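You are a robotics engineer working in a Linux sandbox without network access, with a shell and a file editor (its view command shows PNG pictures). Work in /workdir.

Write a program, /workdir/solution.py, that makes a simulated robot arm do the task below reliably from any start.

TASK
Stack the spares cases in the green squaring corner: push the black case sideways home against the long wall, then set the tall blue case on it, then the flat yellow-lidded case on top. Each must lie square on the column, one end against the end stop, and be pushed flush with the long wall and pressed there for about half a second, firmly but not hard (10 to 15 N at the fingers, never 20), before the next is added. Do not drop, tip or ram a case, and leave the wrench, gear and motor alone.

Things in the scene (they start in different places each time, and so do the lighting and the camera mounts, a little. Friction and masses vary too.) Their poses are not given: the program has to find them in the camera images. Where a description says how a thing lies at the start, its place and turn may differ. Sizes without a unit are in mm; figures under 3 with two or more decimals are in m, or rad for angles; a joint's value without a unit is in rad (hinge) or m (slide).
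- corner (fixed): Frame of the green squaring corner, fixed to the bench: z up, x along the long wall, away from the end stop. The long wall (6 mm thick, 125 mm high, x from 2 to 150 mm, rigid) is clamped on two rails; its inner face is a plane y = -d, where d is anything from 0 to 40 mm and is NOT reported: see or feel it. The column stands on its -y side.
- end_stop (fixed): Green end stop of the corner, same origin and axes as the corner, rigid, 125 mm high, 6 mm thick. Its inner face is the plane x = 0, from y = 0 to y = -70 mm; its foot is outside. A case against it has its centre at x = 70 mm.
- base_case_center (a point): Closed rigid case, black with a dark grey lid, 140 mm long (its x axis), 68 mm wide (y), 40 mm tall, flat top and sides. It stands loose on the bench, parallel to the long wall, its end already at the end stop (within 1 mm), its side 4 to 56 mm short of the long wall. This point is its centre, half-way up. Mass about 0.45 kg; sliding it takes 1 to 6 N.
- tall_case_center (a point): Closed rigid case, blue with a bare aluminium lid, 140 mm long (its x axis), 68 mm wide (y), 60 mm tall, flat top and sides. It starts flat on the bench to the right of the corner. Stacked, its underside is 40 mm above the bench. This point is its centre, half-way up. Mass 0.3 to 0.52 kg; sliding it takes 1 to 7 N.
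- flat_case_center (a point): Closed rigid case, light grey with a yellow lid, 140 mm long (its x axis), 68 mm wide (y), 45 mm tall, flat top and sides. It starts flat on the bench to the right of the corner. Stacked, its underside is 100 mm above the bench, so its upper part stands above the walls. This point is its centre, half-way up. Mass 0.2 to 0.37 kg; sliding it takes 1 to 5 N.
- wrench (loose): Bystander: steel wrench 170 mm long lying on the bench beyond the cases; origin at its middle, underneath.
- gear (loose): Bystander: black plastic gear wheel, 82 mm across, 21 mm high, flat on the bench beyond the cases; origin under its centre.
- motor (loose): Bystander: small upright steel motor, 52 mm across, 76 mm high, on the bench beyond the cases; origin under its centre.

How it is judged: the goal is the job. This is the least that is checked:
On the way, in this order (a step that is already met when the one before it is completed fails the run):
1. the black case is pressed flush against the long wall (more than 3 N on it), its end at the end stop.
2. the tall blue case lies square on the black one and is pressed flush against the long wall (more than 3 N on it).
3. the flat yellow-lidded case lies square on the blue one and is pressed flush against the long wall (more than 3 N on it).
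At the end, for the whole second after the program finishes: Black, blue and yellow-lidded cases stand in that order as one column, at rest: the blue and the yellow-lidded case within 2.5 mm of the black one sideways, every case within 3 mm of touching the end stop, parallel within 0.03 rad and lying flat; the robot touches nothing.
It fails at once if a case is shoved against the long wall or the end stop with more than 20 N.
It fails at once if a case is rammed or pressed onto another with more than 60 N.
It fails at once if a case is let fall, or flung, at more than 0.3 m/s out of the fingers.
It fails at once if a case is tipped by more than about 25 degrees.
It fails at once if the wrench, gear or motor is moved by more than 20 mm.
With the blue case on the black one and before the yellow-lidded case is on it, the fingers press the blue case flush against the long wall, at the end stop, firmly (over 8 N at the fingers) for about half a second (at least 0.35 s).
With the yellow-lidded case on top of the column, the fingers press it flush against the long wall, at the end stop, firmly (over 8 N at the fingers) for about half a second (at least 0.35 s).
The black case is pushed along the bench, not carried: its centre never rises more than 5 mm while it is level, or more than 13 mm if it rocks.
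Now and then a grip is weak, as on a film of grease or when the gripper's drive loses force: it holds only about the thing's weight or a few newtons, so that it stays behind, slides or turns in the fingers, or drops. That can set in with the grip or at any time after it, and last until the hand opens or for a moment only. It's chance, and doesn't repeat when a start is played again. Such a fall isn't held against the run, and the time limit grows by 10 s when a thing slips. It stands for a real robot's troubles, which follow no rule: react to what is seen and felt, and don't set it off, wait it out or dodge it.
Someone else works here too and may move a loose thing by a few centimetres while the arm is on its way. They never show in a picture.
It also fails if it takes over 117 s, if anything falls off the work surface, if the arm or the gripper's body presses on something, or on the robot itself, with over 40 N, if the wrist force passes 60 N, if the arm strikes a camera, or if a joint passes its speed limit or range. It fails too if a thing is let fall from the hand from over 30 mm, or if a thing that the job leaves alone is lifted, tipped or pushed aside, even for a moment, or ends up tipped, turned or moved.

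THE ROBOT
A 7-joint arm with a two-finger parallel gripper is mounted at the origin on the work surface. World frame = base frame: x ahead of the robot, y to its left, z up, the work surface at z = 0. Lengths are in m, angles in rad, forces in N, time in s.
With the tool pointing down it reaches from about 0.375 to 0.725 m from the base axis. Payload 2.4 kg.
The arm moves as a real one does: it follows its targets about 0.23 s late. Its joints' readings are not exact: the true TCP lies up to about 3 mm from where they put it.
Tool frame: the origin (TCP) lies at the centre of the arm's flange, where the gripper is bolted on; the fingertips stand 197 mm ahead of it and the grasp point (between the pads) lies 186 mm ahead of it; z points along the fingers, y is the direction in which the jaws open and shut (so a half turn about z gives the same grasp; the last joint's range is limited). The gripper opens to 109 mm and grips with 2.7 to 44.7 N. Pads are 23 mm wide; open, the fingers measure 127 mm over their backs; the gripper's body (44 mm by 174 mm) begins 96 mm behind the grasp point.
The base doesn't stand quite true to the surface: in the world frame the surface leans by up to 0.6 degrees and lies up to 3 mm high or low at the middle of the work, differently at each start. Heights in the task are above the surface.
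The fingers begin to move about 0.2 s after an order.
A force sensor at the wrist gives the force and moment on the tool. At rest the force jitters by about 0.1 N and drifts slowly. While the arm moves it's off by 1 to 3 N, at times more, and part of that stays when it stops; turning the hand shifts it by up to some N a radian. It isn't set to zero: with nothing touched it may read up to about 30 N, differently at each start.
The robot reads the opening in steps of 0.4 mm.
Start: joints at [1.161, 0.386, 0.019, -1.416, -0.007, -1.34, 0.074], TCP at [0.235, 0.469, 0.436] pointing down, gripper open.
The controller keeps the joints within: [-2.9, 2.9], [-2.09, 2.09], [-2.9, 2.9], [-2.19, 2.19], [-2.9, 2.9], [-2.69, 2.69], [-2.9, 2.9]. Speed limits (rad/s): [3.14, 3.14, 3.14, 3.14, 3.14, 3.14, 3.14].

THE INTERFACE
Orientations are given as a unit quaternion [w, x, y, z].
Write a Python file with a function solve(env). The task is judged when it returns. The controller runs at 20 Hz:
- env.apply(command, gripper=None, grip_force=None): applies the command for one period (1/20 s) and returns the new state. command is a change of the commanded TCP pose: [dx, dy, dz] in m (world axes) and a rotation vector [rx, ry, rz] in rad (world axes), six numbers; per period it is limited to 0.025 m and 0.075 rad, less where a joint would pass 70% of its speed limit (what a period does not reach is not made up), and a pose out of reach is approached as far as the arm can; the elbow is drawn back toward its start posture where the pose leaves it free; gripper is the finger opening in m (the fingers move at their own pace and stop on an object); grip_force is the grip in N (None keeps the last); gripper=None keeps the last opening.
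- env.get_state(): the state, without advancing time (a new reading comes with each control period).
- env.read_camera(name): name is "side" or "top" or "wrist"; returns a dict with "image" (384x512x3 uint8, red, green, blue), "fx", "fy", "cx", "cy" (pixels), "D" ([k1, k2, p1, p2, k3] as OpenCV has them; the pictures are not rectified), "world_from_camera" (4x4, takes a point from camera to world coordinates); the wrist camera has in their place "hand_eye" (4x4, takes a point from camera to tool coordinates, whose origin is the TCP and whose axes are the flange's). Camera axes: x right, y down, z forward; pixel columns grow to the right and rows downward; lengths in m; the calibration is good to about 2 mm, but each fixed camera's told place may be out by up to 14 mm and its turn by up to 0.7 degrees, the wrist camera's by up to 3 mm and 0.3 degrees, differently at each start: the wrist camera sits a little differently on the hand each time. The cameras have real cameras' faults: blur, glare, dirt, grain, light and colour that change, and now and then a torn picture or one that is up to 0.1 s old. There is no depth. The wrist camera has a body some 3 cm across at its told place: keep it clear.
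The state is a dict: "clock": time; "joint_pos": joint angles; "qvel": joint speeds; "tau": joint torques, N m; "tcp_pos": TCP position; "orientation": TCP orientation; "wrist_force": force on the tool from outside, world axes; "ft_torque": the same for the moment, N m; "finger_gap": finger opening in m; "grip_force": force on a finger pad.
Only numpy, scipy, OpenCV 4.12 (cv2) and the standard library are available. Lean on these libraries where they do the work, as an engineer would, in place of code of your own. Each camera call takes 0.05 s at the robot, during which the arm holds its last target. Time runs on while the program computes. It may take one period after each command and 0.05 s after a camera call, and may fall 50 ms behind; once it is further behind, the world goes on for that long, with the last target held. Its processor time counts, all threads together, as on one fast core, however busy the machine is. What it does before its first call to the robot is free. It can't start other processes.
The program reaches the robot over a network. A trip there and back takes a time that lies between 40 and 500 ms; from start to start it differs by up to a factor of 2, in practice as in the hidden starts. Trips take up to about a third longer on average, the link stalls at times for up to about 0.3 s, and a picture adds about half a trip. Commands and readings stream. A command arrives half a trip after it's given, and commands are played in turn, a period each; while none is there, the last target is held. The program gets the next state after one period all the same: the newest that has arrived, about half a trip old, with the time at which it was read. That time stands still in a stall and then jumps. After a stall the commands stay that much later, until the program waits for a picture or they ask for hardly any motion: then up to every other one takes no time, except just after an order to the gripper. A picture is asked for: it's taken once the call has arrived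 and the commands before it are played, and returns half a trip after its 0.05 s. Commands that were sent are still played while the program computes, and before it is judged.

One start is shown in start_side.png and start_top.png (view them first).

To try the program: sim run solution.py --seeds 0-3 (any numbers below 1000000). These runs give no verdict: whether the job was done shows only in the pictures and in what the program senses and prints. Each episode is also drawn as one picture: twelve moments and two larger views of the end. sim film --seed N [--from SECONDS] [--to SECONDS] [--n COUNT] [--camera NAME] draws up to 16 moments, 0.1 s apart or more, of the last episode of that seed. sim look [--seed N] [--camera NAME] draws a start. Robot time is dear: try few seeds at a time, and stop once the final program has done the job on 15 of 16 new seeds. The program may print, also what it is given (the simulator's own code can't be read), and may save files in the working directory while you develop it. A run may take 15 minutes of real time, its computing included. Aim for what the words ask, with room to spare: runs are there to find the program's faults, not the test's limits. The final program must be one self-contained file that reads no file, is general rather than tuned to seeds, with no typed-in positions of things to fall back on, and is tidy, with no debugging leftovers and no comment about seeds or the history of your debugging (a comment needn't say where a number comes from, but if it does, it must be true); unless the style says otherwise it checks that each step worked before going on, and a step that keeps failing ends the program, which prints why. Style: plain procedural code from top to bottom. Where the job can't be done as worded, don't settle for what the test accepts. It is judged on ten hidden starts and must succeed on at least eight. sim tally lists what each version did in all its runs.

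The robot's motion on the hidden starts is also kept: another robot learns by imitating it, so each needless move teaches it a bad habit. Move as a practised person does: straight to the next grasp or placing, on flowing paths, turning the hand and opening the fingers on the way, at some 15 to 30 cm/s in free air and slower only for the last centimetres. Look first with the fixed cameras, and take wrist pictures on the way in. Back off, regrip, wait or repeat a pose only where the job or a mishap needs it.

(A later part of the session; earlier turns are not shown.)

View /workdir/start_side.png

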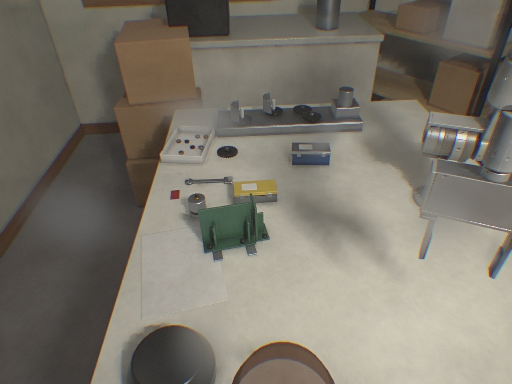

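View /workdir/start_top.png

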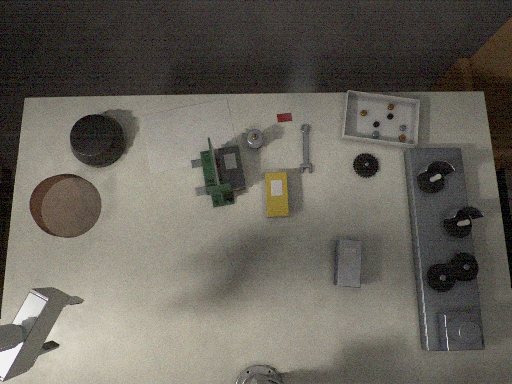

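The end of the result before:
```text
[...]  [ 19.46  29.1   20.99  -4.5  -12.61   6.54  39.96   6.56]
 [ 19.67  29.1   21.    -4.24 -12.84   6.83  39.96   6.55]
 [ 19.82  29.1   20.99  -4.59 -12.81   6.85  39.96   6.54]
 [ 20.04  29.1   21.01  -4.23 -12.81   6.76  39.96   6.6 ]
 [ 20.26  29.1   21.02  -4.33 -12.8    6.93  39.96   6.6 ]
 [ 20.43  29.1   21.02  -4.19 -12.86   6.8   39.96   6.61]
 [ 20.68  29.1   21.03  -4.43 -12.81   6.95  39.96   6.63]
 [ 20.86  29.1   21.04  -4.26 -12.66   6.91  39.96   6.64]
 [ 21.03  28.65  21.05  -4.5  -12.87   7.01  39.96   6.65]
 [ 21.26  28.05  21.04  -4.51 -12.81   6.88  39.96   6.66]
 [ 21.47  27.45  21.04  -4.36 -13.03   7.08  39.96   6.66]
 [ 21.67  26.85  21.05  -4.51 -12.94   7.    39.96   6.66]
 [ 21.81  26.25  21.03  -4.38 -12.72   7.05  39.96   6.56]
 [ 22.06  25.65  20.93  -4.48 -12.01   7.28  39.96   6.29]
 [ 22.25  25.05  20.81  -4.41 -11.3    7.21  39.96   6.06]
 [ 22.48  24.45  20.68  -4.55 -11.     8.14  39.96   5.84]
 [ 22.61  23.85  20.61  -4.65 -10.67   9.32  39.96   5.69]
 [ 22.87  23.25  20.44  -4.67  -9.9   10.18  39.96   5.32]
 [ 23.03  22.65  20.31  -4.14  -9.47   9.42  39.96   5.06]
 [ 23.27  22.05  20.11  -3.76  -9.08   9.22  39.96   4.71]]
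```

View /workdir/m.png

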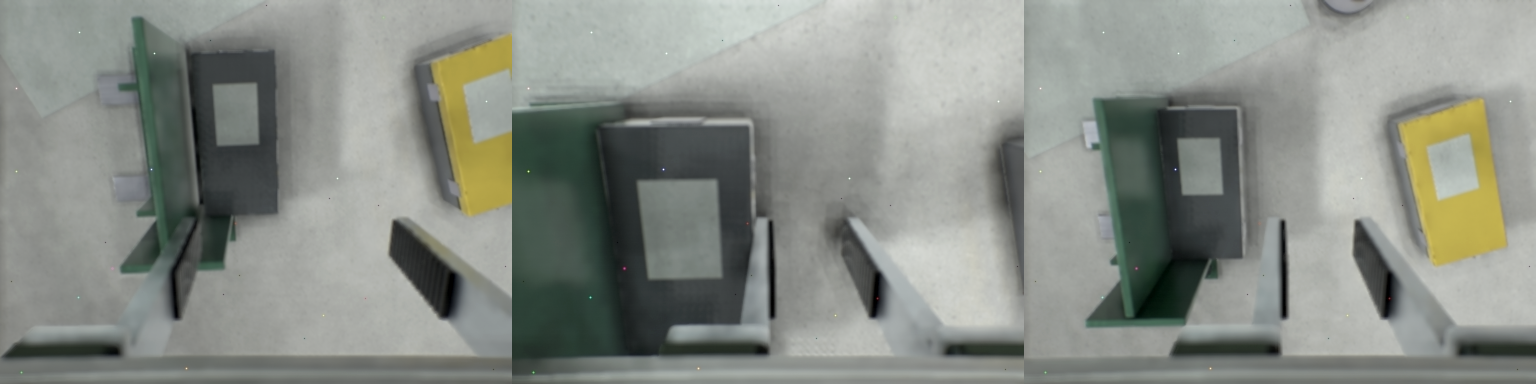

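```bash
cd /workdir; cat > solution.py <<'E'
"""Stack three spares cases in the squaring corner, pressing each against the long wall.

A pose is [x, y, z, yaw, pitch, roll]. A case's pose is that of the middle of its underside;
the hand's pose is that of the point between the fingertips, level when the fingers point down.
"home" is the pose of the bottom case when it touches both the long wall and the end stop.
"""
from types import SimpleNamespace

import cv2
import numpy as np
from scipy.interpolate import interp1d
from scipy.optimize import least_squares
from scipy.spatial.transform import Rotation

# The scene.
LENGTH, WIDTH = 0.140, 0.068
HEIGHT = {"black": 0.040, "blue": 0.060, "yellow": 0.045}
LEVEL = {"black": 0.0, "blue": 0.040, "yellow": 0.100}
LABEL = np.array([[0.045, 0.0184], [-0.0056, 0.0184], [-0.0056, -0.0184], [0.045, -0.0184]])
WALL_HEIGHT, WALL_LENGTH, WALL_THICKNESS = 0.125, 0.150, 0.006
CLEAR_HEIGHT = 0.098        # above every loose thing on the bench

# The robot.
PERIOD = 0.05
TIP, FINGER_THICKNESS = 0.197, 0.009
FINGERS_DOWN = Rotation.from_euler("x", np.pi)
FAST, NEAR, TURN_SPEED = 0.27, 0.10, 1.0

# The job.
GRASP_GAP, RELEASE_GAP, PUSH_GAP = 0.088, 0.076, 0.016
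GRIP_FORCE, PRESS_FORCE = 35.0, 12.0
GRASP_HEIGHT = 0.014        # fingertips above a case's underside
PUSH_HEIGHT = 0.012
PUSH_LEAN = 0.10            # only the fingertip touches, and the gripper's body clears the wall
FINGER_ROOM = 0.017         # between the long wall and a case being set down
TRIES = 4


class StepFailed(Exception):
    """A step of the job cannot be completed."""


# ---------------------------------------------------------------- poses

def pose(x=0.0, y=0.0, z=0.0, yaw=0.0, pitch=0.0, roll=0.0):
    return np.array([x, y, z, yaw, pitch, roll])


def rotation(poses):
    return Rotation.from_euler("ZYX", poses[..., 3:])


def compose(frame, local):
    """The world pose of something given in `frame`."""
    turn = rotation(frame)
    return np.r_[frame[:3] + turn.apply(local[:3]), (turn * rotation(local)).as_euler("ZYX")]


def relative(frame, other):
    """The pose `other` as seen from `frame`."""
    back = rotation(frame).inv()
    return np.r_[back.apply(other[:3] - frame[:3]), (back * rotation(other)).as_euler("ZYX")]


def shifted(frame, *args, **kwargs):
    return compose(frame, pose(*args, **kwargs))


def to_world(poses, points):
    """Model points placed at one pose, or at each of many."""
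    return points @ np.swapaxes(rotation(poses).as_matrix(), -1, -2) + poses[..., None, :3]


def tool_rotation(state):
    return Rotation.from_quat(np.roll(state["orientation"], -1))


def hand_pose(state):
    tool = tool_rotation(state)
    return np.r_[state["tcp_pos"] + tool.apply([0, 0, TIP]), (tool * FINGERS_DOWN).as_euler("ZYX")]


# ---------------------------------------------------------------- pictures

def make_view(shot, state):
    """Undistort a picture, take out haze and colour cast, and mask what the gripper hides."""
    K = np.array([[shot["fx"], 0, shot["cx"]], [0, shot["fy"], shot["cy"]], [0, 0, 1]])
    image = cv2.undistort(cv2.medianBlur(shot["image"], 3), K, np.asarray(shot["D"]))
    image = np.maximum(image - 0.7 * np.percentile(image[8:-8:4, 8:-8:4], 0.5), 0)
    bench = np.median(image[20:340:4, 8:-8:4].reshape(-1, 3), axis=0)
    image = (image / np.maximum(bench, 1)).astype(np.float32)
    view = SimpleNamespace(K=K, image=image, log=np.log(image + 0.15), usable=np.zeros(image.shape[:2], np.uint8))
    view.usable[6:-6, 8:-8] = 1
    if "hand_eye" not in shot:
        view.camera = shot["world_from_camera"]
        return view

    tool = np.eye(4)
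    tool[:3, :3], tool[:3, 3] = tool_rotation(state).as_matrix(), state["tcp_pos"]
    view.camera, view.hand = tool @ shot["hand_eye"], hand_pose(state)
    view.usable[-62:] = 0
    pad = state["finger_gap"] / 2
    finger = np.array([[x, y, z] for x in (-0.016, 0.016) for z in (-0.003, 0.11)
                       for y in (pad - 0.004, pad + FINGER_THICKNESS + 0.004)])
    for side in (-1, 1):
        outline = project(view, to_world(view.hand, finger * [1, side, 1]))
        cv2.fillConvexPoly(view.usable, cv2.convexHull(outline.astype(np.int32)), 0)
    return view


def project(view, points):
    local = (points - view.camera[:3, 3]) @ (view.camera[:3, :3] @ view.K.T)
    return local[..., :2] / local[..., 2:]


def sample(picture, pixels):
    return cv2.remap(picture, pixels.astype(np.float32), None, cv2.INTER_LINEAR)


def colour_map(view, colour):
    """How strongly, from 0 to 1, each pixel has the colour."""
    r, g, b = cv2.split(cv2.GaussianBlur(view.log, (0, 0), 1.0))
    if colour == "yellow":
        strength = (np.minimum(r, g) - b - 0.15) / 0.35 * (r - g < 0.45) * (g > -0.6)
    elif colour == "blue":
        strength = (np.minimum(b - r, 2 * (b - g)) - 0.12) / 0.25
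    elif colour == "green":
        strength = (np.minimum(g - r, 3 * (g - b)) - 0.06) / 0.16
    else:
        strength = (-np.maximum(r, b) - 2 * np.abs(g - r)) / 0.4
    return np.clip(strength, 0, 1) * view.usable


def find_colour(view, colour, height):
    """The bench spot under the largest patch of the colour within the arm's reach, or None."""
    mask = (colour_map(view, colour) > 0.5).astype(np.uint8)
    mask = cv2.morphologyEx(mask, cv2.MORPH_OPEN, np.ones((3, 3)))
    mask = cv2.morphologyEx(mask, cv2.MORPH_CLOSE, np.ones((9, 9)))
    _, _, stats, centres = cv2.connectedComponentsWithStats(mask)
    for i in 1 + np.argsort(-stats[1:, cv2.CC_STAT_AREA]):
        ray = view.camera[:3, :3] @ np.linalg.solve(view.K, [*centres[i], 1])
        x, y, _ = view.camera[:3, 3] + ray * (height - view.camera[2, 3]) / ray[2]
        if stats[i, cv2.CC_STAT_AREA] > 30 and x > 0.2 and 0.3 < np.hypot(x, y) < 0.85:
            return pose(x, y)
    return None


# ---------------------------------------------------------------- fitting models to pictures

def make_model(segments, colour, painted):
    """Points 4 mm apart along the edges, their directions, and points that should show the colour."""
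    points, directions = [], []
    for a, b in np.array(segments):
        length = np.linalg.norm(b - a)
        count = round(length / 0.004)
        points.append(np.linspace(a, b, 2 * count + 1)[1::2])
        directions.append(np.tile((b - a) / length, (count, 1)))
    return SimpleNamespace(points=np.vstack(points), directions=np.vstack(directions),
                           colour=colour, painted=np.reshape(painted, (-1, 3)))


def case_model(view, name, near):
    """The lid, its label (counted twice), and the foot of each side that faces the camera."""
    top = HEIGHT[name]
    eye = relative(near, pose(*view.camera[:3, 3]))
    corners = np.array([[1, 1], [-1, 1], [-1, -1], [1, -1]]) * [LENGTH / 2, WIDTH / 2]
    segments = 2 * [[[*p, top], [*q, top]] for p, q in zip(LABEL, np.roll(LABEL, -1, axis=0))]
    sides = []
    for p, q in zip(corners, np.roll(corners, -1, axis=0)):
        segments.append([[*p, top], [*q, top]])
        middle = (p + q) / 2
        if (eye[:2] - middle) @ middle / np.linalg.norm(middle) > 0.12 * eye[2]:
            segments.append([[*p, 0], [*q, 0]])
            sides += [[*spot, 0.4 * top] for spot in np.linspace(p, q, 9)[1:-1]]
    lid = [[x, y, top] for x in np.linspace(-0.06, 0.06, 7) for y in (-0.026, 0.026)]
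    return make_model(segments, name, sides if name == "blue" else lid)


def corner_model():
    """The top edges of both walls and the long wall's free end, about home."""
    stop, wall, top = -LENGTH / 2, WIDTH / 2, WALL_HEIGHT
    end = stop + WALL_LENGTH
    segments = [[[end, wall, top], [end, wall, 0.05]]]
    for depth in (0, WALL_THICKNESS):
        segments += [[[stop + 0.004, wall + depth, top], [end, wall + depth, top]],
                     [[stop - depth, wall, top], [stop - depth, wall - 0.03, top]]]
    painted = [[x, wall + WALL_THICKNESS / 2, top] for x in np.linspace(stop, end, 14)[1:-1]]
    return make_model(segments, "green", painted)


def edge_pixels(view, poses, points, directions):
    """Where edge points fall in the picture, and the edges' normals there."""
    pixels = project(view, to_world(poses, points))
    along = project(view, to_world(poses, points + 0.001 * directions)) - pixels
    return pixels, along[..., ::-1] * [1, -1] / np.hypot(along[..., :1], along[..., 1:])


def score_poses(view, model, poses, spacing):
    """How well the picture's edges and colours agree with the model at each pose of a grid."""
    distance = np.linalg.norm(to_world(poses[0], model.points).mean(axis=0) - view.camera[:3, 3])
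    blur = max(0.9, 0.5 * spacing * view.K[0, 0] / distance)
    smooth = cv2.GaussianBlur(view.log, (0, 0), blur)
    gx, gy = (cv2.Sobel(smooth, cv2.CV_32F, *order, scale=blur / 3) for order in ((1, 0), (0, 1)))
    tensor = cv2.merge([cv2.transform(t, np.ones((1, 3)) / 3) * view.usable for t in (gx * gx, gx * gy, gy * gy)])
    paint = colour_map(view, model.colour)
    scores = []
    for batch in np.array_split(poses, 1 + len(poses) // 500):
        pixels, normals = edge_pixels(view, batch, model.points[1::3], model.directions[1::3])
        xx, xy, yy = np.moveaxis(sample(tensor, pixels), -1, 0)
        nx, ny = np.moveaxis(normals, -1, 0)
        across = np.abs(xx * nx * nx + 2 * xy * nx * ny + yy * ny * ny)
        contrast = np.maximum(np.sqrt(across) - 2 * np.sqrt(np.abs(xx + yy - across)), 0)
        score = np.mean(contrast / (contrast + 0.06), axis=1)
        if len(model.painted):
            score += 0.15 * sample(paint, project(view, to_world(batch, model.painted))).mean(axis=1)
        scores.append(score)
    return np.concatenate(scores)


def pose_grid(centres, reach, steps):
    axes = [step * np.arange(-round(span / step), round(span / step) + 1) for span, step in zip(reach, steps)]
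    return (np.reshape(centres, (-1, 1, 6)) + np.stack(np.meshgrid(*axes), axis=-1).reshape(-1, 6)).reshape(-1, 6)


def search(view, model, guesses, reach):
    """The best pose within `reach` of the guesses: a coarse grid, then a fine one about its best."""
    steps = pose(0.005, 0.005, 0.008, 0.07, 0.12, 0.15)
    poses = pose_grid(guesses, reach, steps)
    best = poses[np.argsort(-score_poses(view, model, poses, 0.005))[:6]]
    poses = pose_grid(best, 0.6 * steps * (reach > 0), 0.3 * steps)
    return poses[np.argmax(score_poses(view, model, poses, 0.0015))]


def match_edges(view, model, near, reach):
    """Pair the model's edge points with the strongest edge within `reach` pixels of each."""
    pixels, normals = edge_pixels(view, near, model.points, model.directions)
    offsets = np.arange(-reach - 1, reach + 1.01, 0.25)
    lines = pixels[:, None] + offsets[:, None] * normals[:, None]
    tangents = normals[:, None, ::-1] * [1, -1]
    smooth = cv2.GaussianBlur(view.image, (0, 0), 0.8)
    profiles = np.mean([sample(smooth, lines + k * tangents) for k in (-2, 0, 2)], axis=0)
    contrast = np.linalg.norm(profiles[:, 8:] - profiles[:, :-8], axis=-1)
    peak = np.argmax(contrast, axis=1)
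    visible = sample(view.usable, lines).all(axis=1)
    found = visible & (contrast.max(axis=1) > 0.02) & (peak > 0) & (peak < contrast.shape[1] - 1)
    targets = pixels + offsets[4 + peak, None] * normals
    return model.points[found], targets[found], normals[found], max(visible.sum(), len(visible) / 2)


def refine(view, model, start, slack):
    """Fit the model to a fraction of a pixel. Returns the pose and the share of edge points that agree."""
    def misfit(candidate):
        across = np.sum((project(view, to_world(candidate, points)) - targets) * normals, axis=1)
        return np.r_[across, np.tile((candidate - start) / slack / 4, 16)]

    fitted = start
    for reach in (4, 2.5, 2):
        points, targets, normals, expected = match_edges(view, model, fitted, reach)
        fitted = least_squares(misfit, fitted, loss="soft_l1", f_scale=0.5, x_scale=slack, max_nfev=8).x
    return fitted, np.sum(np.abs(misfit(fitted)[:len(points)]) < 1.0) / expected


def find_case(view, name, guesses, reach, tilt=0.002):
    """A case's pose in the picture and the quality of the fit; `tilt` is how far from level it may be."""
    rough = search(view, case_model(view, name, np.atleast_2d(guesses)[0]), guesses, reach)
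    return refine(view, case_model(view, name, rough), rough, pose(0.01, 0.01, 0.003, 0.1, tilt, tilt))


# ---------------------------------------------------------------- moving

def step(arm, target, gap=None, force=None):
    """Send one period's command, towards the hand pose `target`."""
    old, new = rotation(arm.target), rotation(target)
    move = target[:3] + new.apply([0, 0, TIP]) - arm.target[:3] - old.apply([0, 0, TIP])
    arm.state = arm.env.apply(np.r_[move, (new * old.inv()).as_rotvec()], gripper=gap, grip_force=force)
    arm.target = target
    arm.forces = arm.forces[-2:] + [arm.state["wrist_force"]]


def wait_for(arm, condition, seconds):
    for _ in range(round(seconds / PERIOD)):
        if condition():
            return True
        step(arm, arm.target)
    return False


def plan(start, legs, radius):
    """One pose per period through `legs` of (pose, speed), corners rounded and speed changes smoothed."""
    corners = np.array([start] + [goal for goal, _ in legs])
    lengths = np.linalg.norm(np.diff(corners[:, :3], axis=0), axis=1) + 1e-9
    knots, speeds = [start], []
    for i in range(1, len(legs)):
        entry = (corners[i - 1] - corners[i]) * min(0.5, radius / lengths[i - 1])
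        leave = (corners[i + 1] - corners[i]) * min(0.5, radius / lengths[i])
        for t in np.linspace(0, 1, 9):
            knots.append(corners[i] + (1 - t) ** 2 * entry + t ** 2 * leave)
            speeds.append((1 - t) * legs[i - 1][1] + t * legs[i][1])
    knots.append(corners[-1])
    speeds.append(legs[-1][1])
    moves = np.diff(knots, axis=0)
    durations = np.maximum(np.linalg.norm(moves[:, :3], axis=1) / speeds,
                           np.linalg.norm(moves[:, 3:], axis=1) / TURN_SPEED)
    times = np.r_[0, np.cumsum(durations + 1e-6)]
    window = np.hanning(10)[1:-1]
    ticks = np.arange(1, times[-1] / PERIOD + len(window)) * PERIOD
    delayed = np.clip(ticks[:, None] - PERIOD * np.arange(len(window)), 0, times[-1])
    return np.average(interp1d(times, knots, axis=0)(delayed), axis=1, weights=window)


def glide(arm, legs, radius=0.045, fingers=None, stop=None):
    """Follow the legs in one motion. `fingers(target)` gives the opening. False if `stop()` cut it short."""
    for target in plan(arm.target, legs, radius):
        gap = fingers(target) if fingers else None
        step(arm, target, gap)
        if gap is not None:
            fingers = None
        if stop and stop():
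            return False
    return True


def force_gauge(arm, frame):
    """A function giving the change in wrist force from now on, in the axes of `frame`."""
    zero, back = np.mean(arm.forces, axis=0), rotation(frame).inv()
    return lambda: back.apply(np.mean(arm.forces, axis=0) - zero)


def take_picture(arm, camera):
    shot = arm.env.read_camera(camera)
    arm.state = arm.env.get_state()
    arm.forces = [arm.state["wrist_force"]]
    return make_view(shot, arm.state)


def look(arm, settle=0.25):
    """A wrist picture once the arm has caught up; later moves count from where the hand then is."""
    for _ in range(round(settle / PERIOD)):
        step(arm, arm.target)
    view = take_picture(arm, "wrist")
    arm.target = view.hand
    return view


# ---------------------------------------------------------------- the steps of the job

def survey(arm, names):
    """Rough poses of cases on the bench, from the fixed cameras."""
    found = {}
    for _ in range(TRIES):
        side, top = take_picture(arm, "side"), take_picture(arm, "top")
        # The side camera sees the blue case's flank, and the corner that hides the black case.
        hints = {"black": (side, "green", 0.05, -0.07, 0.05), "blue": (side, "blue", 0.025, -0.04, 0.04),
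                 "yellow": (top, "yellow", HEIGHT["yellow"], 0.0, 0.02)}
        for name in set(names) - set(found):
            view, colour, height, offset, reach = hints[name]
            spot = find_colour(view, colour, height)
            if spot is not None:
                case, quality = find_case(top, name, spot + pose(y=offset), pose(reach, reach, yaw=0.5))
                if quality > 0.4:
                    found[name] = pose(case[0], case[1], yaw=case[3])
        if len(found) == len(names):
            return found
    raise StepFailed(f"the fixed cameras do not show these cases: {sorted(set(names) - set(found))}")


def measure_corner(arm, rough):
    """Fly to the corner and measure the black case's pose and home."""
    over = shifted(rough, -0.03, -0.05, WALL_HEIGHT + 0.03)
    glide(arm, [(over, FAST)], fingers=lambda _: PUSH_GAP)
    for _ in range(TRIES):
        view = look(arm, settle=0.35)
        black, quality = find_case(view, "black", rough, pose(0.04, 0.04, yaw=0.14))
        walls = corner_model()
        home = search(view, walls, shifted(black, y=0.03), pose(0.025, 0.04))
        home, wall_quality = refine(view, walls, home, pose(0.01, 0.01, 0.001, 0.02, 0.001, 0.001))
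        if min(quality, wall_quality) > 0.45:
            yaw = (home[3] + black[3]) / 2
            black = pose(*black[:3], yaw)
            return black, shifted(black, y=relative(black, home)[1])
    raise StepFailed("the wrist camera cannot make out the black case and the corner")


def pushing_pose(case):
    """The hand with the back of a fingertip on the middle of the case's free side."""
    return shifted(case, 0, -(WIDTH + PUSH_GAP) / 2 - FINGER_THICKNESS, PUSH_HEIGHT, roll=PUSH_LEAN)


def push_force(arm):
    """The two fingers share one drive, so a push on one of them reads as half as much grip."""
    return 2 * arm.state["grip_force"]


def push_home(arm, name, case, home, approach):
    """Come down beside the case after the `approach` legs, slide it to the long wall and press it there."""
    seat = shifted(home, z=LEVEL[name])
    beside = pushing_pose(shifted(case, y=-0.009))
    flush = pushing_pose(shifted(seat, x=-0.001))
    lid = case[2] + HEIGHT[name]
    above = beside + pose(z=lid + 0.018 - beside[2])
    gauge = force_gauge(arm, home)
    step(arm, arm.target, force=PRESS_FORCE / 2)
    glide(arm, approach + [(above, 0.18), (beside, NEAR), (flush, 0.04)], radius=0.012,
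          fingers=lambda target: PUSH_GAP if target[2] > lid + 0.004 else None,
          stop=lambda: push_force(arm) > 9 and gauge()[1] < -6)

    for _ in range(round(6 / PERIOD)):
        if push_force(arm) > PRESS_FORCE - 1.5:
            break
        if relative(flush, hand_pose(arm.state))[1] > 0.015 or gauge()[1] < -17:
            raise StepFailed(f"the finger does not feel the {name} case against the long wall")
        along, _, up = gauge()
        velocity = [0.0003 * along, 0.001 * (PRESS_FORCE + 0.5 - push_force(arm)), 0.0002 * up]
        step(arm, arm.target + pose(*rotation(home).apply(velocity) * PERIOD))
    else:
        raise StepFailed(f"the press on the {name} case does not build up")
    firm_since = arm.state["clock"]
    view = take_picture(arm, "wrist")
    wait_for(arm, lambda: arm.state["clock"] > firm_since + 0.4, 1.0)
    seen, quality = find_case(view, name, seat, pose(0.005, 0.005))
    felt = relative(seat, shifted(view.hand, y=arm.state["finger_gap"] / 2 + FINGER_THICKNESS))[1] + WIDTH / 2
    print(name, "pressed", push_force(arm), gauge().round(1), "seen", (relative(seat, seen) * 1e3).round(1), quality, "felt", felt)
    return felt


def withdraw(arm, home, height):
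    """Legs that take the finger off the column and up to `height`."""
    clear = arm.target + pose(*rotation(home).apply([0, -0.028, 0.002]))
    return [(clear, NEAR), (pose(clear[0], clear[1], max(height, clear[2] + 0.02), clear[3], roll=PUSH_LEAN / 2), FAST)]


def holding(arm):
    return abs(arm.state["finger_gap"] - WIDTH) < 0.004


def grasp(arm, name, rough, approach):
    """Measure the case on the way in and close the fingers across its middle."""
    over = shifted(rough, 0, 0.01, HEIGHT[name] + 0.055)
    glide(arm, approach + [(over, FAST)], fingers=lambda target: GRASP_GAP if target[2] > 0.085 and np.linalg.norm((target - approach[0][0])[:2]) > 0.02 else None)
    for _ in range(TRIES):
        case, quality = find_case(look(arm), name, rough, pose(0.05, 0.05, yaw=0.21))
        if quality > 0.5:
            break
    else:
        raise StepFailed("cannot see")
    case = pose(*case[:4])
    glide(arm, [(shifted(case, z=HEIGHT[name] + 0.015), 0.18), (shifted(case, z=GRASP_HEIGHT), NEAR)], radius=0.012)
    step(arm, arm.target, 0.0, GRIP_FORCE)
    wait_for(arm, lambda: arm.state["grip_force"] > GRIP_FORCE / 2, 2.0)
    return case


def place(arm, name, case, home):
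    spot = shifted(home, 0, -FINGER_ROOM, LEVEL[name])
    over = shifted(spot, 0.014, -0.003, 0.03 + GRASP_HEIGHT)
    lifted = arm.target.copy()
    lifted[2] = max(over[2], CLEAR_HEIGHT + GRASP_HEIGHT)
    start = relative(over, lifted)
    gate = shifted(over, max(0.006, start[0] * 0.07 / max(0.07, -start[1])), -0.07, lifted[2] - over[2])
    if not glide(arm, [(lifted, 0.2), (gate, FAST), (over, 0.18)], stop=lambda: not holding(arm)):
        raise StepFailed("lost")
    view = look(arm)
    held, quality = find_case(view, name, shifted(view.hand, z=-GRASP_HEIGHT), pose(0.015, 0.005, 0.016, pitch=0.12), tilt=0.05)
    grip = relative(held, view.hand)
    print(name, "grip", (grip * 1e3).round(1), quality)
    grip = pose(grip[0], 0, grip[2])
    gauge = force_gauge(arm, home)
    glide(arm, [(compose(shifted(spot, 0.003, 0, 0.008), grip), NEAR), (compose(shifted(spot, -0.008, 0, 0.007), grip), 0.008)],
          radius=0.002, stop=lambda: gauge()[0] > 2.5 and relative(spot, arm.target)[0] < grip[0])
    print("stop", gauge().round(1), (relative(spot, arm.target) - grip).round(4), (relative(spot, hand_pose(arm.state)) - grip).round(4))
    glide(arm, [(arm.target + pose(z=-0.016), 0.012)], stop=lambda: gauge()[2] > 6)
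    print("down", gauge().round(1), (relative(spot, arm.target) - grip).round(4), (relative(spot, hand_pose(arm.state)) - grip).round(4))
    step(arm, arm.target, RELEASE_GAP)
    wait_for(arm, lambda: arm.state["finger_gap"] > WIDTH + 0.003, 2.0)
    return spot


def solve(env):
    state = env.get_state()
    arm = SimpleNamespace(env=env, state=state, target=hand_pose(state), forces=[state["wrist_force"]])
    try:
        rough = survey(arm, list(HEIGHT))
        black, home = measure_corner(arm, rough["black"])
        print(black.round(4), relative(black, home).round(4))
        home = shifted(home, y=push_home(arm, "black", black, home, []))
        for name in ("blue", "yellow"):
            case = grasp(arm, name, rough[name], withdraw(arm, home, CLEAR_HEIGHT + 0.01))
            spot = place(arm, name, case, home)
            push_home(arm, name, spot, home, [(shifted(spot, z=HEIGHT[name] + 0.018), 0.15)])
        glide(arm, withdraw(arm, home, 0.17))
    except StepFailed as reason:
        print(f"Stopped: {reason}.")
E
cat > tail.py <<'E'


import pickle as _pk
_solve, _step, _refine, _mv = solve, step, refine, make_view
_L = dict(steps=[], fits=[], shots=[], marks=[])
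def step(arm, target, gap=None, force=None):
    _step(arm, target, gap, force); _L['steps'].append((target.copy(), arm.state, gap))
def make_view(shot, state):
    v = _mv(shot, state); v.i = len(_L['shots']); _L['shots'].append((shot, state)); _L['marks'].append((len(_L['steps']), 'pic')); return v
def refine(view, model, start, slack):
    r = _refine(view, model, start, slack); _L['fits'].append((view.i, model.colour, model.points, r)); return r
def solve(env):
    try: _solve(env)
    finally:
        import time
        n = int(time.time()*1000) % 10**9 if False else int(_L['shots'][0][0]['image'].astype(int).sum()) % 100000
        _pk.dump(_L, open('/workdir/d/r_%d.pkl' % n, 'wb')); print('LOGID', n)
E
cat > run.sh <<'E'
#!/bin/bash
cd /workdir; cat solution.py tail.py $2 > dev.py; sim run dev.py --seeds $1 > out.txt
awk '/^seed [0-9]+:/{s=$2+0} /LOGID/{system("mv d/r_"$2".pkl d/s"s".pkl")}' out.txt; grep -v LOGID out.txt
E
cat > show.py <<'E'
import sys,pickle
from solution import *
rows=[]
for s in sys.argv[1:]:
    L=pickle.load(open(f'd/s{s}.pkl','rb'));O=[]
    for i,(sh,st) in enumerate(L['shots']):
        F=[f for f in L['fits'] if f[0]==i]
        if not F: continue
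        v=make_view(sh,st); im=cv2.undistort(sh['image'],v.K,sh['D'])[...,::-1].copy()
        for k,(_,c,P,(p,q)) in enumerate(F):
            for u in project(v,to_world(p,P[::1 if 'hand_eye' in sh else 4])): cv2.circle(im,tuple(np.round(u).astype(int)),0 if 'hand_eye' not in sh else 1,(0,0,255),-1)
            cv2.putText(im,f'{s} t={st["clock"]:.1f} {c} {q:.2f}',(5,18+18*k),0,.55,(0,255,255),1)
        O.append(im)
    rows+=O
while len(rows)%4: rows.append(rows[0]*0)
cv2.imwrite('m.png',np.vstack([np.hstack(rows[i:i+4]) for i in range(0,len(rows),4)]))
E
cat > trace.py <<'E'
import sys,pickle
from solution import *
L=pickle.load(open(f'd/s{sys.argv[1]}.pkl','rb'));a,b,k=float(sys.argv[2]),float(sys.argv[3]),int(sys.argv[4])
H=pose(*[f for f in L['fits'] if f[1]=='green'][-1][3][0][:4]); f0=L['shots'][2][1]['wrist_force']; M=dict(L['marks'])
fm=lambda v:' '.join('%6.1f'%x for x in v)
for i,(t,s,g) in enumerate(L['steps']):
    if a<s['clock']<b and (i%k==0 or g is not None or i in M):
        print('%5.2f'%s['clock'],fm(relative(H,t)[:3]*1e3),'|',fm(relative(H,hand_pose(s))*1e3),'|',fm(rotation(H).inv().apply(s['wrist_force']-f0)),'|',fm([s['finger_gap']*1e3,s['grip_force']]),'' if g is None else g,M.get(i,''))
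E
mv trace.py tr.py; chmod +x run.sh; ./run.sh 1; python3 show.py 1; python3 tr.py 1 3 23 3
```

View /workdir/m.png

```text
seed 1: ran (25.17 s, 0.38 s of it while the program computed)
  peaks (forces smoothed over 0.04 s; joint_speed as a share of its limit): {'wrist_N': 15.11, 'joint_speed': 0.24}
  printed:
    [ 0.6747  0.1367 -0.0027  0.2242  0.      0.    ] [-0.      0.0251  0.      0.      0.      0.    ]
    black pressed 11.89110229286598 [ -0.2 -12.   -1.7] seen [-2.   0.1  1.5 -0.3  0.8 -0.9] 0.7777777777777778 felt -0.003017283949779098
    blue grip [  0.5  -2.7  11.1   2.6 -21.9 -13.7] 0.9
    stop [ 3.3  0.  -0.4] [-0.008 -0.     0.007  0.     0.     0.   ] [-0.0017  0.001   0.0074 -0.0014 -0.0071  0.0009]
    down [ 9.  -0.   2.6] [-0.008 -0.    -0.009  0.     0.     0.   ] [-0.0017  0.0011  0.0026 -0.0018 -0.0202  0.001 ]
    Stopped: the finger does not feel the blue case against the long wall.
seed 1 drawn, picture: /workdir/pics/film_10_1.png
1 run
 3.08  -54.7  -32.6  160.8 | -132.9   77.5  183.4  263.5    2.1   -1.7 |    0.1   -0.2   -0.9 |   15.9    0.0  
 3.23  -40.0  -53.7  156.9 | -110.2   44.3  177.8  199.9    1.5   -3.3 |    1.1    0.1   -1.1 |   15.9    0.0  
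 3.33  -37.3  -57.5  156.2 |  -95.6   22.9  174.0  158.8    2.0   -3.7 |   -0.6    0.2   -0.9 |   15.9    0.0  
 3.46  -37.3  -57.5  156.2 |  -77.0   -3.9  169.2  106.9    2.5   -4.0 |   -0.0   -0.1    0.9 |   15.9    0.0  
 3.69  -37.3  -57.5  156.2 |  -48.1  -49.9  161.3   18.0   -0.5   -5.8 |   -0.5   -1.8   -0.4 |   15.9    0.0  
 4.36  -36.1  -59.5  156.6 |  -35.9  -59.6  156.4   -1.6    1.5   -2.8 |   -0.0    0.2    0.2 |   15.9    0.0  pic
 4.42  -36.0  -59.5  156.4 |  -35.9  -59.6  156.4   -1.6    1.5   -2.9 |   -0.0    0.0    0.4 |   15.9    0.0 0.016 
 4.53  -33.3  -61.4  149.0 |  -35.9  -59.7  156.4   -1.8    1.6   -2.9 |   -0.2    0.1    0.1 |   15.9    0.0  
 4.71  -25.5  -66.8  127.8 |  -35.9  -59.9  156.3   -1.9    1.6   -2.9 |   -0.2   -0.2    0.1 |   15.9    0.0  
 4.87  -16.5  -73.2  103.2 |  -35.6  -59.6  156.1   -1.3    1.8   -2.7 |    0.1   -0.1    0.3 |   15.9    0.0  
 5.00   -7.6  -79.4   78.7 |  -34.6  -57.9  153.9    1.9    2.4    1.1 |   -1.0   -0.5    1.5 |   15.9    0.0  
 5.17   -1.3  -83.8   56.6 |  -28.4  -63.2  138.8    1.7    0.6   15.2 |   -0.4   -0.2    0.9 |   15.9    0.0  
 5.30    0.6  -85.1   39.4 |  -23.1  -69.1  118.7    0.1    4.1   34.5 |   -0.7   -0.6    0.7 |   15.9    0.0  
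 5.45    0.6  -84.7   24.8 |  -14.4  -75.7   95.1   -0.4    3.5   58.3 |    0.4   -0.2   -0.2 |   15.9    0.0  
 5.62    0.5  -81.1   14.4 |   -5.1  -83.3   69.9   -2.9   -0.3   81.3 |    0.0    0.7   -0.0 |   15.9    0.0  
 5.75    0.3  -74.7   10.9 |   -1.1  -87.7   52.9   -6.3   -1.1   92.0 |    0.5    1.6   -0.6 |   15.9    0.0  
 5.91    0.2  -68.6   10.5 |    1.6  -85.9   36.0   -2.7   -2.9   98.5 |   -0.4    0.7   -0.4 |   15.9    0.0  
 6.05   -0.0  -62.6   10.5 |    1.3  -83.8   23.2   -0.9   -1.3   99.8 |    0.3   -0.7    0.5 |   15.9    0.0  
 6.20   -0.2  -56.6   10.5 |    0.8  -80.4   15.2   -2.1   -0.4   99.7 |   -0.2    0.3    0.3 |   15.9    0.0  
 6.35   -0.3  -52.2   10.5 |    0.7  -76.2   12.1   -1.1   -0.6   95.8 |   -0.3   -1.3    0.5 |   15.9    0.4  
 6.52   -0.4  -51.0   10.5 |    0.0  -67.6    9.5   -0.5    1.7   98.6 |   -0.0   -1.3    0.7 |   15.9    0.4  
 6.67   -0.4  -49.8   10.5 |   -0.5  -61.1    8.0   -0.3    3.5   99.4 |   -0.1   -1.2    1.0 |   15.9    0.4  
 6.81   -0.4  -48.1   10.5 |   -0.7  -55.1    8.5   -0.7    3.1  101.7 |    0.2   -0.5   -1.1 |   15.9    0.3  
 6.97   -0.3  -46.3   10.5 |   -0.7  -54.3    9.2   -0.3    2.1   97.3 |    0.2   -2.4   -1.6 |   15.9    1.1  
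 7.08   -0.3  -44.8   10.4 |   -0.8  -54.3    9.6   -2.0    1.8   96.4 |    0.2   -2.6   -1.7 |   15.9    1.2  
 7.25   -0.3  -43.3   10.4 |   -0.8  -54.2   10.1   -1.4    1.1   93.9 |   -0.1   -4.6   -2.7 |   15.9    2.1  
 7.40   -0.3  -42.2   10.3 |   -0.8  -54.1   10.1   -1.9    0.9   91.8 |    0.1   -7.0   -3.1 |   15.9    3.3  
 7.55   -0.3  -41.4   10.2 |   -0.8  -54.1   10.1   -2.3    0.7   89.9 |    0.0   -7.9   -3.1 |   15.9    3.8  
 7.70   -0.3  -40.7   10.1 |   -0.8  -54.1   10.1   -2.5    0.4   88.2 |    0.2   -8.9   -3.0 |   15.9    4.2  
 7.86   -0.3  -40.1   10.0 |   -0.8  -54.0   10.2   -3.1    0.3   86.5 |    0.3   -9.7   -3.0 |   15.9    4.7  
 8.01   -0.3  -39.7   10.0 |   -0.9  -54.0   10.2   -3.4    0.2   84.9 |    0.2  -10.4   -2.7 |   15.9    5.1  
 8.70   -0.3  -39.6    9.9 |   -0.8  -52.9   10.3   -2.7    0.0   81.3 |   -0.3  -12.0   -1.6 |   13.6    5.9  pic
 8.78   -0.3  -44.1   10.3 |   -0.8  -52.8   10.3   -2.7    0.0   81.3 |   -0.3  -12.0   -1.7 |   13.6    5.9  
 8.98   -0.3  -56.5   16.6 |   -0.8  -52.7   10.3   -2.6    0.0   81.3 |   -0.3  -12.0   -1.6 |   13.2    6.0  
 9.15   -0.4  -65.6   41.0 |   -0.8  -52.9   10.3   -2.5    0.1   81.5 |   -0.3  -12.0   -1.5 |   14.0    5.9  
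 9.28   -4.9  -69.8   77.4 |   -0.9  -53.9   10.2   -2.8   -0.2   83.9 |    0.4   -9.8   -2.7 |   15.5    4.9  
 9.45  -24.2  -80.3  104.2 |   -2.0  -54.2   11.8   -3.8    3.7   92.9 |    0.4   -3.4   -3.6 |   15.9    1.8 0.088 
 9.57  -53.6  -96.1  112.8 |   -1.9  -54.3   22.2    1.9    5.3   97.3 |    0.1   -1.5   -1.4 |   15.9    0.8  
 9.73  -82.2 -111.4  115.1 |   -1.1  -57.6   52.4   -3.8   -0.5   89.5 |    0.9   -0.4    0.2 |   15.9    0.0  
 9.88  -96.5 -119.1  116.1 |   -9.0  -66.2   83.8  -50.8   -5.0   66.4 |    0.7   -0.5    1.1 |   15.9    0.0  
10.04  -97.7 -119.7  116.2 |  -31.3  -77.8  104.6 -157.9   -3.5   44.7 |    1.3   -0.4    1.1 |   26.0    0.0  
10.20  -97.7 -119.7  116.2 |  -60.3  -93.7  113.5 -294.8    0.8   25.8 |   -0.2    0.6    1.9 |   48.9    0.0  
10.89  -96.5 -117.3  116.1 |  -97.1 -118.2  116.2 -473.8    0.4    0.2 |   -0.4    0.8    0.2 |   88.1    0.0  pic
10.94  -96.6 -118.0  115.3 |  -97.2 -118.6  116.1 -474.5    0.4    0.1 |   -0.4    0.9    0.6 |   88.1    0.0  
11.09  -96.9 -126.3  104.6 |  -97.5 -119.6  116.1 -476.2    0.3   -0.1 |   -0.7    0.5    0.3 |   88.1    0.0  
11.24  -97.5 -140.8   84.6 |  -97.5 -120.1  116.0 -476.9    0.2   -0.1 |   -0.6    0.8    0.1 |   88.1    0.0  
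11.38  -97.8 -149.3   65.8 |  -97.2 -120.9  115.2 -477.0   -1.2    0.8 |   -0.3    0.8    0.6 |   88.1    0.0  
11.52  -97.9 -150.6   50.1 |  -97.0 -126.4  110.3 -478.8   -4.2    1.1 |   -0.6    0.0    0.3 |   88.1    0.0  
11.69  -97.9 -150.6   35.1 |  -97.8 -137.8   93.9 -482.9   -2.4   -0.3 |   -1.2    0.7   -0.3 |   88.1    0.0  
11.84  -97.9 -150.6   20.8 |  -98.8 -148.5   75.8 -488.5   -0.8   -1.3 |   -0.9    0.3    1.4 |   88.1    0.0  
11.95  -97.9 -150.6   13.1 |  -99.5 -154.2   63.5 -491.7   -0.6   -2.5 |   -0.4   -0.2    1.0 |   88.1    0.0  
12.14  -97.9 -150.6   12.3 |  -99.0 -154.0   43.4 -488.9   -0.4   -1.5 |   -0.3    1.2    0.0 |   88.1    0.0  
12.18  -97.9 -150.6   12.3 |  -98.9 -153.9   40.0 -488.4   -0.4   -1.5 |   -1.0    1.0    0.6 |   88.1    0.0 0.0 
12.29  -97.9 -150.6   12.3 |  -98.9 -153.6   28.8 -487.5   -0.2   -1.6 |   -0.4    0.4    0.6 |   88.1    0.0  
12.45  -97.9 -150.6   12.3 |  -98.9 -153.5   18.0 -487.4   -0.0   -1.7 |   -0.6    0.6    0.6 |   88.1    0.0  
12.59  -97.9 -150.6   12.3 |  -98.9 -153.6   14.0 -487.5   -0.4   -1.7 |   -0.3    1.1    0.5 |   88.1    0.0  
12.73  -97.9 -150.6   12.3 |  -98.8 -153.6   12.8 -487.7   -0.7   -1.6 |   -0.9    0.6    0.8 |   81.9    0.0  
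12.87  -97.9 -150.6   12.3 |  -97.4 -153.1   12.4 -486.3   -4.3   -1.0 |   -0.6   -0.2    0.9 |   67.9   35.0  
13.01  -97.9 -150.6   16.6 |  -97.4 -153.0   12.4 -486.7   -3.5   -0.5 |   -0.9    0.6    4.9 |   67.9   35.0  
13.17  -97.9 -150.6   37.6 |  -97.4 -152.9   12.4 -486.7   -3.0   -0.9 |   -1.1    1.0    8.4 |   67.9   35.0  
13.29  -96.8 -150.1   67.5 |  -97.4 -152.9   12.4 -486.7   -2.7   -1.3 |   -1.2    0.8   10.5 |   67.9   35.0  
13.49  -86.8 -145.3   95.8 |  -98.4 -152.6   12.7 -487.2    0.7   -1.8 |   -0.5    0.3   -2.8 |   67.9   35.0  
13.64  -59.5 -132.0  110.9 | -104.0 -151.6   23.9 -487.3   14.2   -5.4 |   -1.2    0.7   -5.9 |   67.9   35.0  
13.78  -24.7 -114.2  112.8 |  -99.4 -153.0   48.4 -485.5    3.9   -2.8 |   -0.7   -0.2   -3.8 |   67.9   35.0  
13.93    3.5  -92.7  109.6 |  -95.8 -152.7   74.1 -466.5    7.8   -4.9 |   -1.6   -0.3   -3.8 |   67.9   35.0  
14.08   15.7  -67.3  101.4 |  -75.8 -144.8   98.7 -389.9    3.1   -3.3 |   -0.2   -0.6   -2.8 |   67.9   35.0  
14.22   16.2  -42.5   91.0 |  -48.2 -131.9  109.1 -280.4    1.1   -3.0 |   -1.5   -0.2   -1.2 |   67.9   35.0  
14.40   14.9  -26.1   83.9 |  -12.9 -110.1  110.3 -138.8   -3.3   -2.5 |    0.9    0.1   -2.6 |   67.9   35.0  
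14.54   14.6  -23.0   82.5 |    4.2  -88.3  105.2  -64.0   -2.2   -2.1 |    0.6    0.4   -3.8 |   67.9   35.0  
14.66   14.6  -23.0   82.5 |   10.5  -68.2   98.5  -31.0   -0.2   -1.8 |    0.7   -0.4   -3.7 |   67.9   35.0  
15.40   13.4  -26.9   82.5 |   13.5  -26.8   82.4   -5.9    0.2   -2.0 |    0.2   -0.2   -4.0 |   67.9   35.0  pic
15.53   11.9  -25.8   78.4 |   13.6  -26.5   82.3   -5.8   -0.1   -1.8 |   -0.0   -0.1   -4.0 |   67.9   35.0  
15.62    7.5  -22.7   67.2 |   13.7  -26.3   82.3   -5.7   -0.3   -1.7 |    0.0   -0.2   -4.2 |   67.9   35.0  
15.80    3.4  -20.4   58.9 |   13.7  -26.2   82.1   -5.8   -0.5   -1.7 |    0.1   -0.2   -4.2 |   67.9   35.0  
15.92    1.4  -20.0   57.4 |   13.3  -25.8   80.8   -5.6   -0.9   -1.6 |    0.3   -0.0   -3.8 |   67.9   35.0  
16.13    0.2  -20.0   57.3 |    9.9  -23.6   70.3   -3.7   -2.0   -0.4 |   -0.7   -0.2   -4.4 |   67.9   35.0  
16.28   -1.0  -20.0   57.2 |    5.0  -21.0   61.4   -1.1    2.1    0.2 |    0.2    0.2   -4.5 |   67.9   35.0  
16.44   -2.2  -20.0   57.1 |    1.9  -18.3   56.0    1.4    3.9    1.3 |    0.1    0.4   -4.2 |   67.9   35.0  
16.60   -3.4  -20.0   56.9 |    0.6  -19.0   55.8    0.9    1.8    0.4 |    0.0   -0.0   -4.1 |   67.9   35.0  
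16.72   -4.6  -20.0   56.8 |   -0.2  -19.1   56.3    0.6    0.3    0.5 |   -0.0    0.2   -3.8 |   67.9   35.0  
16.84   -5.7  -20.0   56.7 |   -0.7  -19.2   56.5   -2.2   -1.6    0.7 |    0.2   -0.1   -4.2 |   67.9   35.0  
17.02   -6.7  -20.0   56.6 |   -0.7  -19.1   56.8   -1.5   -5.9    0.9 |    2.5   -0.0   -4.4 |   67.9   35.0  
17.13   -6.9  -20.0   56.6 |   -0.6  -19.0   57.2   -1.3   -8.2    0.9 |    5.5    0.1   -4.8 |   67.9   35.0  
17.34   -6.9  -20.0   56.1 |   -0.5  -19.1   57.6   -1.7  -12.9    0.9 |    9.0   -0.3   -5.9 |   67.9   35.0  
17.46   -6.9  -20.0   54.5 |   -0.4  -19.1   57.8   -2.1  -15.1    1.0 |   10.5   -0.3   -5.5 |   67.9   35.0  
17.65   -6.9  -20.0   52.7 |   -0.3  -19.1   57.9   -2.3  -16.9    1.1 |   11.3   -0.2   -5.8 |   67.9   35.0  
17.77   -6.9  -20.0   50.9 |   -0.4  -19.1   57.9   -2.3  -17.3    1.1 |   11.3   -0.1   -5.1 |   67.9   35.0  
17.93   -6.9  -20.0   49.1 |   -0.4  -19.1   57.8   -2.3  -17.7    1.1 |   11.0    0.4   -2.8 |   67.9   35.0  
18.05   -6.9  -20.0   47.3 |   -0.3  -19.1   57.5   -2.3  -18.4    1.0 |   10.6    0.2   -2.5 |   67.9   35.0  
18.23   -6.9  -20.0   45.5 |   -0.3  -19.1   56.9   -2.3  -19.8    1.0 |    9.9   -0.2   -2.4 |   67.9   35.0  
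18.38   -6.9  -20.0   43.7 |   -0.2  -19.0   56.2   -2.2  -21.0    1.0 |    9.5    0.1   -2.3 |   67.9   35.0  
18.55   -6.9  -20.0   42.0 |   -0.2  -19.0   54.5   -2.2  -21.2    1.0 |    9.2    0.1   -2.4 |   67.9   35.0  
18.69   -6.9  -20.0   40.8 |   -0.2  -19.0   52.8   -2.1  -21.2    1.0 |    9.7   -0.3   -2.6 |   67.9   35.0  
18.77   -6.9  -20.0   40.6 |   -0.6  -19.0   52.2   -1.6  -20.2    1.0 |    8.3    0.2   -0.2 |   67.9   35.0  
18.89   -6.9  -20.0   40.6 |   -0.6  -18.9   52.0   -1.5  -20.4    1.1 |    6.2    0.1    5.4 |   67.9   35.0 0.076 
18.98   -6.9  -20.0   40.6 |   -0.6  -18.9   52.0   -1.5  -20.7    1.1 |    5.0    0.2    8.7 |   67.9   35.0  
19.11   -6.9  -20.0   40.6 |   -0.6  -19.0   52.0   -1.5  -21.1    1.1 |    3.0    0.2   12.8 |   67.9   35.0  
19.28   -6.9  -20.0   40.6 |   -0.6  -19.0   51.9   -1.5  -21.5    1.0 |    2.2    0.4   15.1 |   67.9   35.0  
19.40   -6.9  -20.0   40.6 |   -4.4  -19.3   48.1    3.9  -10.9    0.2 |    0.5   -1.0   -0.8 |   72.6    0.0  
19.58   -6.8  -20.0   41.7 |   -6.6  -19.6   42.9    1.9   -2.5    0.1 |    0.0   -0.3    0.2 |   76.0    0.0  
19.71   -5.7  -20.0   52.9 |   -6.6  -19.6   42.6    1.9   -2.2    0.1 |   -0.9   -0.2    7.2 |   76.0    3.4  
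19.88   -3.5  -20.0   74.2 |   -6.7  -19.6   42.6    1.6   -2.2    0.1 |   -0.6   -0.2    7.6 |   76.0    3.6  
20.04   -1.4  -20.8   96.4 |   -6.7  -19.6   42.6    1.0   -2.0    0.1 |   -0.3   -0.2    5.1 |   76.0    2.3  
20.09   -0.7  -22.6  103.0 |   -6.7  -19.6   42.7   -0.2   -1.4    0.0 |   -0.0   -0.1    0.3 |   76.0    0.1 0.016 
20.19    0.2  -31.3  112.5 |   -7.7  -19.6   45.3   -0.4    4.9   -0.3 |   -0.2    0.5    0.0 |   76.0    0.0  
20.32    0.6  -55.1  116.0 |   -6.1  -19.6   58.8   -0.2    5.7   -0.3 |    0.2   -0.4   -0.1 |   76.0    0.0  
20.42    0.6  -74.6  110.1 |   -3.7  -18.8   71.9    0.7    2.1    0.6 |    0.6    0.4   -0.5 |   76.0    0.0  
20.64    0.6  -79.9   96.4 |    0.3  -23.0  100.5    3.7   -1.1   15.6 |   -0.7    2.3   -0.0 |   69.1    0.3  
20.79    0.6  -80.0   81.4 |    1.3  -42.3  110.5    2.5   -1.4   40.2 |    0.0    0.4    1.2 |   48.1    0.0  
20.93    0.6  -79.7   66.7 |    1.5  -64.2  113.5   -1.3   -4.9   68.5 |    0.0   -0.9    0.6 |   27.2    0.0  
21.09    0.5  -76.7   55.4 |    1.4  -80.8  104.9  -10.0   -4.5   84.1 |   -0.1   -1.5    0.5 |   16.3    0.0  
21.24    0.3  -70.5   51.1 |    2.5  -75.6   90.0    3.8   -4.7   99.9 |   -0.3   -0.3   -0.3 |   15.9    0.0  
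21.39    0.0  -64.3   50.5 |    2.1  -73.6   74.8    7.4   -2.6  102.7 |   -0.4   -0.2    0.1 |   15.9    0.0  
21.54   -0.2  -58.5   50.5 |    0.7  -73.8   62.4    5.2    0.5  103.5 |   -0.1    1.2    1.1 |   15.9    0.7  
21.69   -0.3  -54.7   50.5 |    0.2  -72.8   54.5    0.6    0.6  100.8 |    0.1   -0.1    0.5 |   15.9    0.0  
21.79   -0.4  -54.0   50.5 |    0.0  -70.8   52.0   -1.9    0.2  100.3 |    0.4    0.0    0.2 |   15.9    0.0  
21.99   -0.4  -52.1   50.3 |   -0.3  -63.9   49.5   -3.6    0.7  100.6 |   -0.2   -0.5    0.3 |   15.9    0.0  
22.14   -0.4  -50.3   50.2 |   -0.4  -55.6   48.4    1.5    1.9  101.1 |    0.5    0.1   -0.3 |   15.9    0.0  
22.22   -0.4  -48.4   50.1 |   -0.3  -51.7   48.0    4.4    2.1  102.2 |    0.5    1.2    0.3 |   15.9    0.0  
22.43   -0.5  -46.5   49.9 |   -0.2  -50.9   48.9    2.0    0.3  100.7 |    0.1   -0.4    0.2 |   15.9    0.0  
22.57   -0.5  -44.6   49.8 |   -0.1  -50.3   49.5    0.9   -0.5  100.5 |    0.2    0.1    0.3 |   15.9    0.0  
22.74   -0.5  -42.8   49.6 |   -0.1  -48.7   49.6    0.3   -0.8  100.6 |    0.1   -0.6    0.1 |   15.9    0.0  
22.88   -0.6  -40.9   49.5 |   -0.2  -47.1   49.6    0.3   -0.9  100.6 |    0.3   -0.2    0.4 |   15.9    0.0
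```

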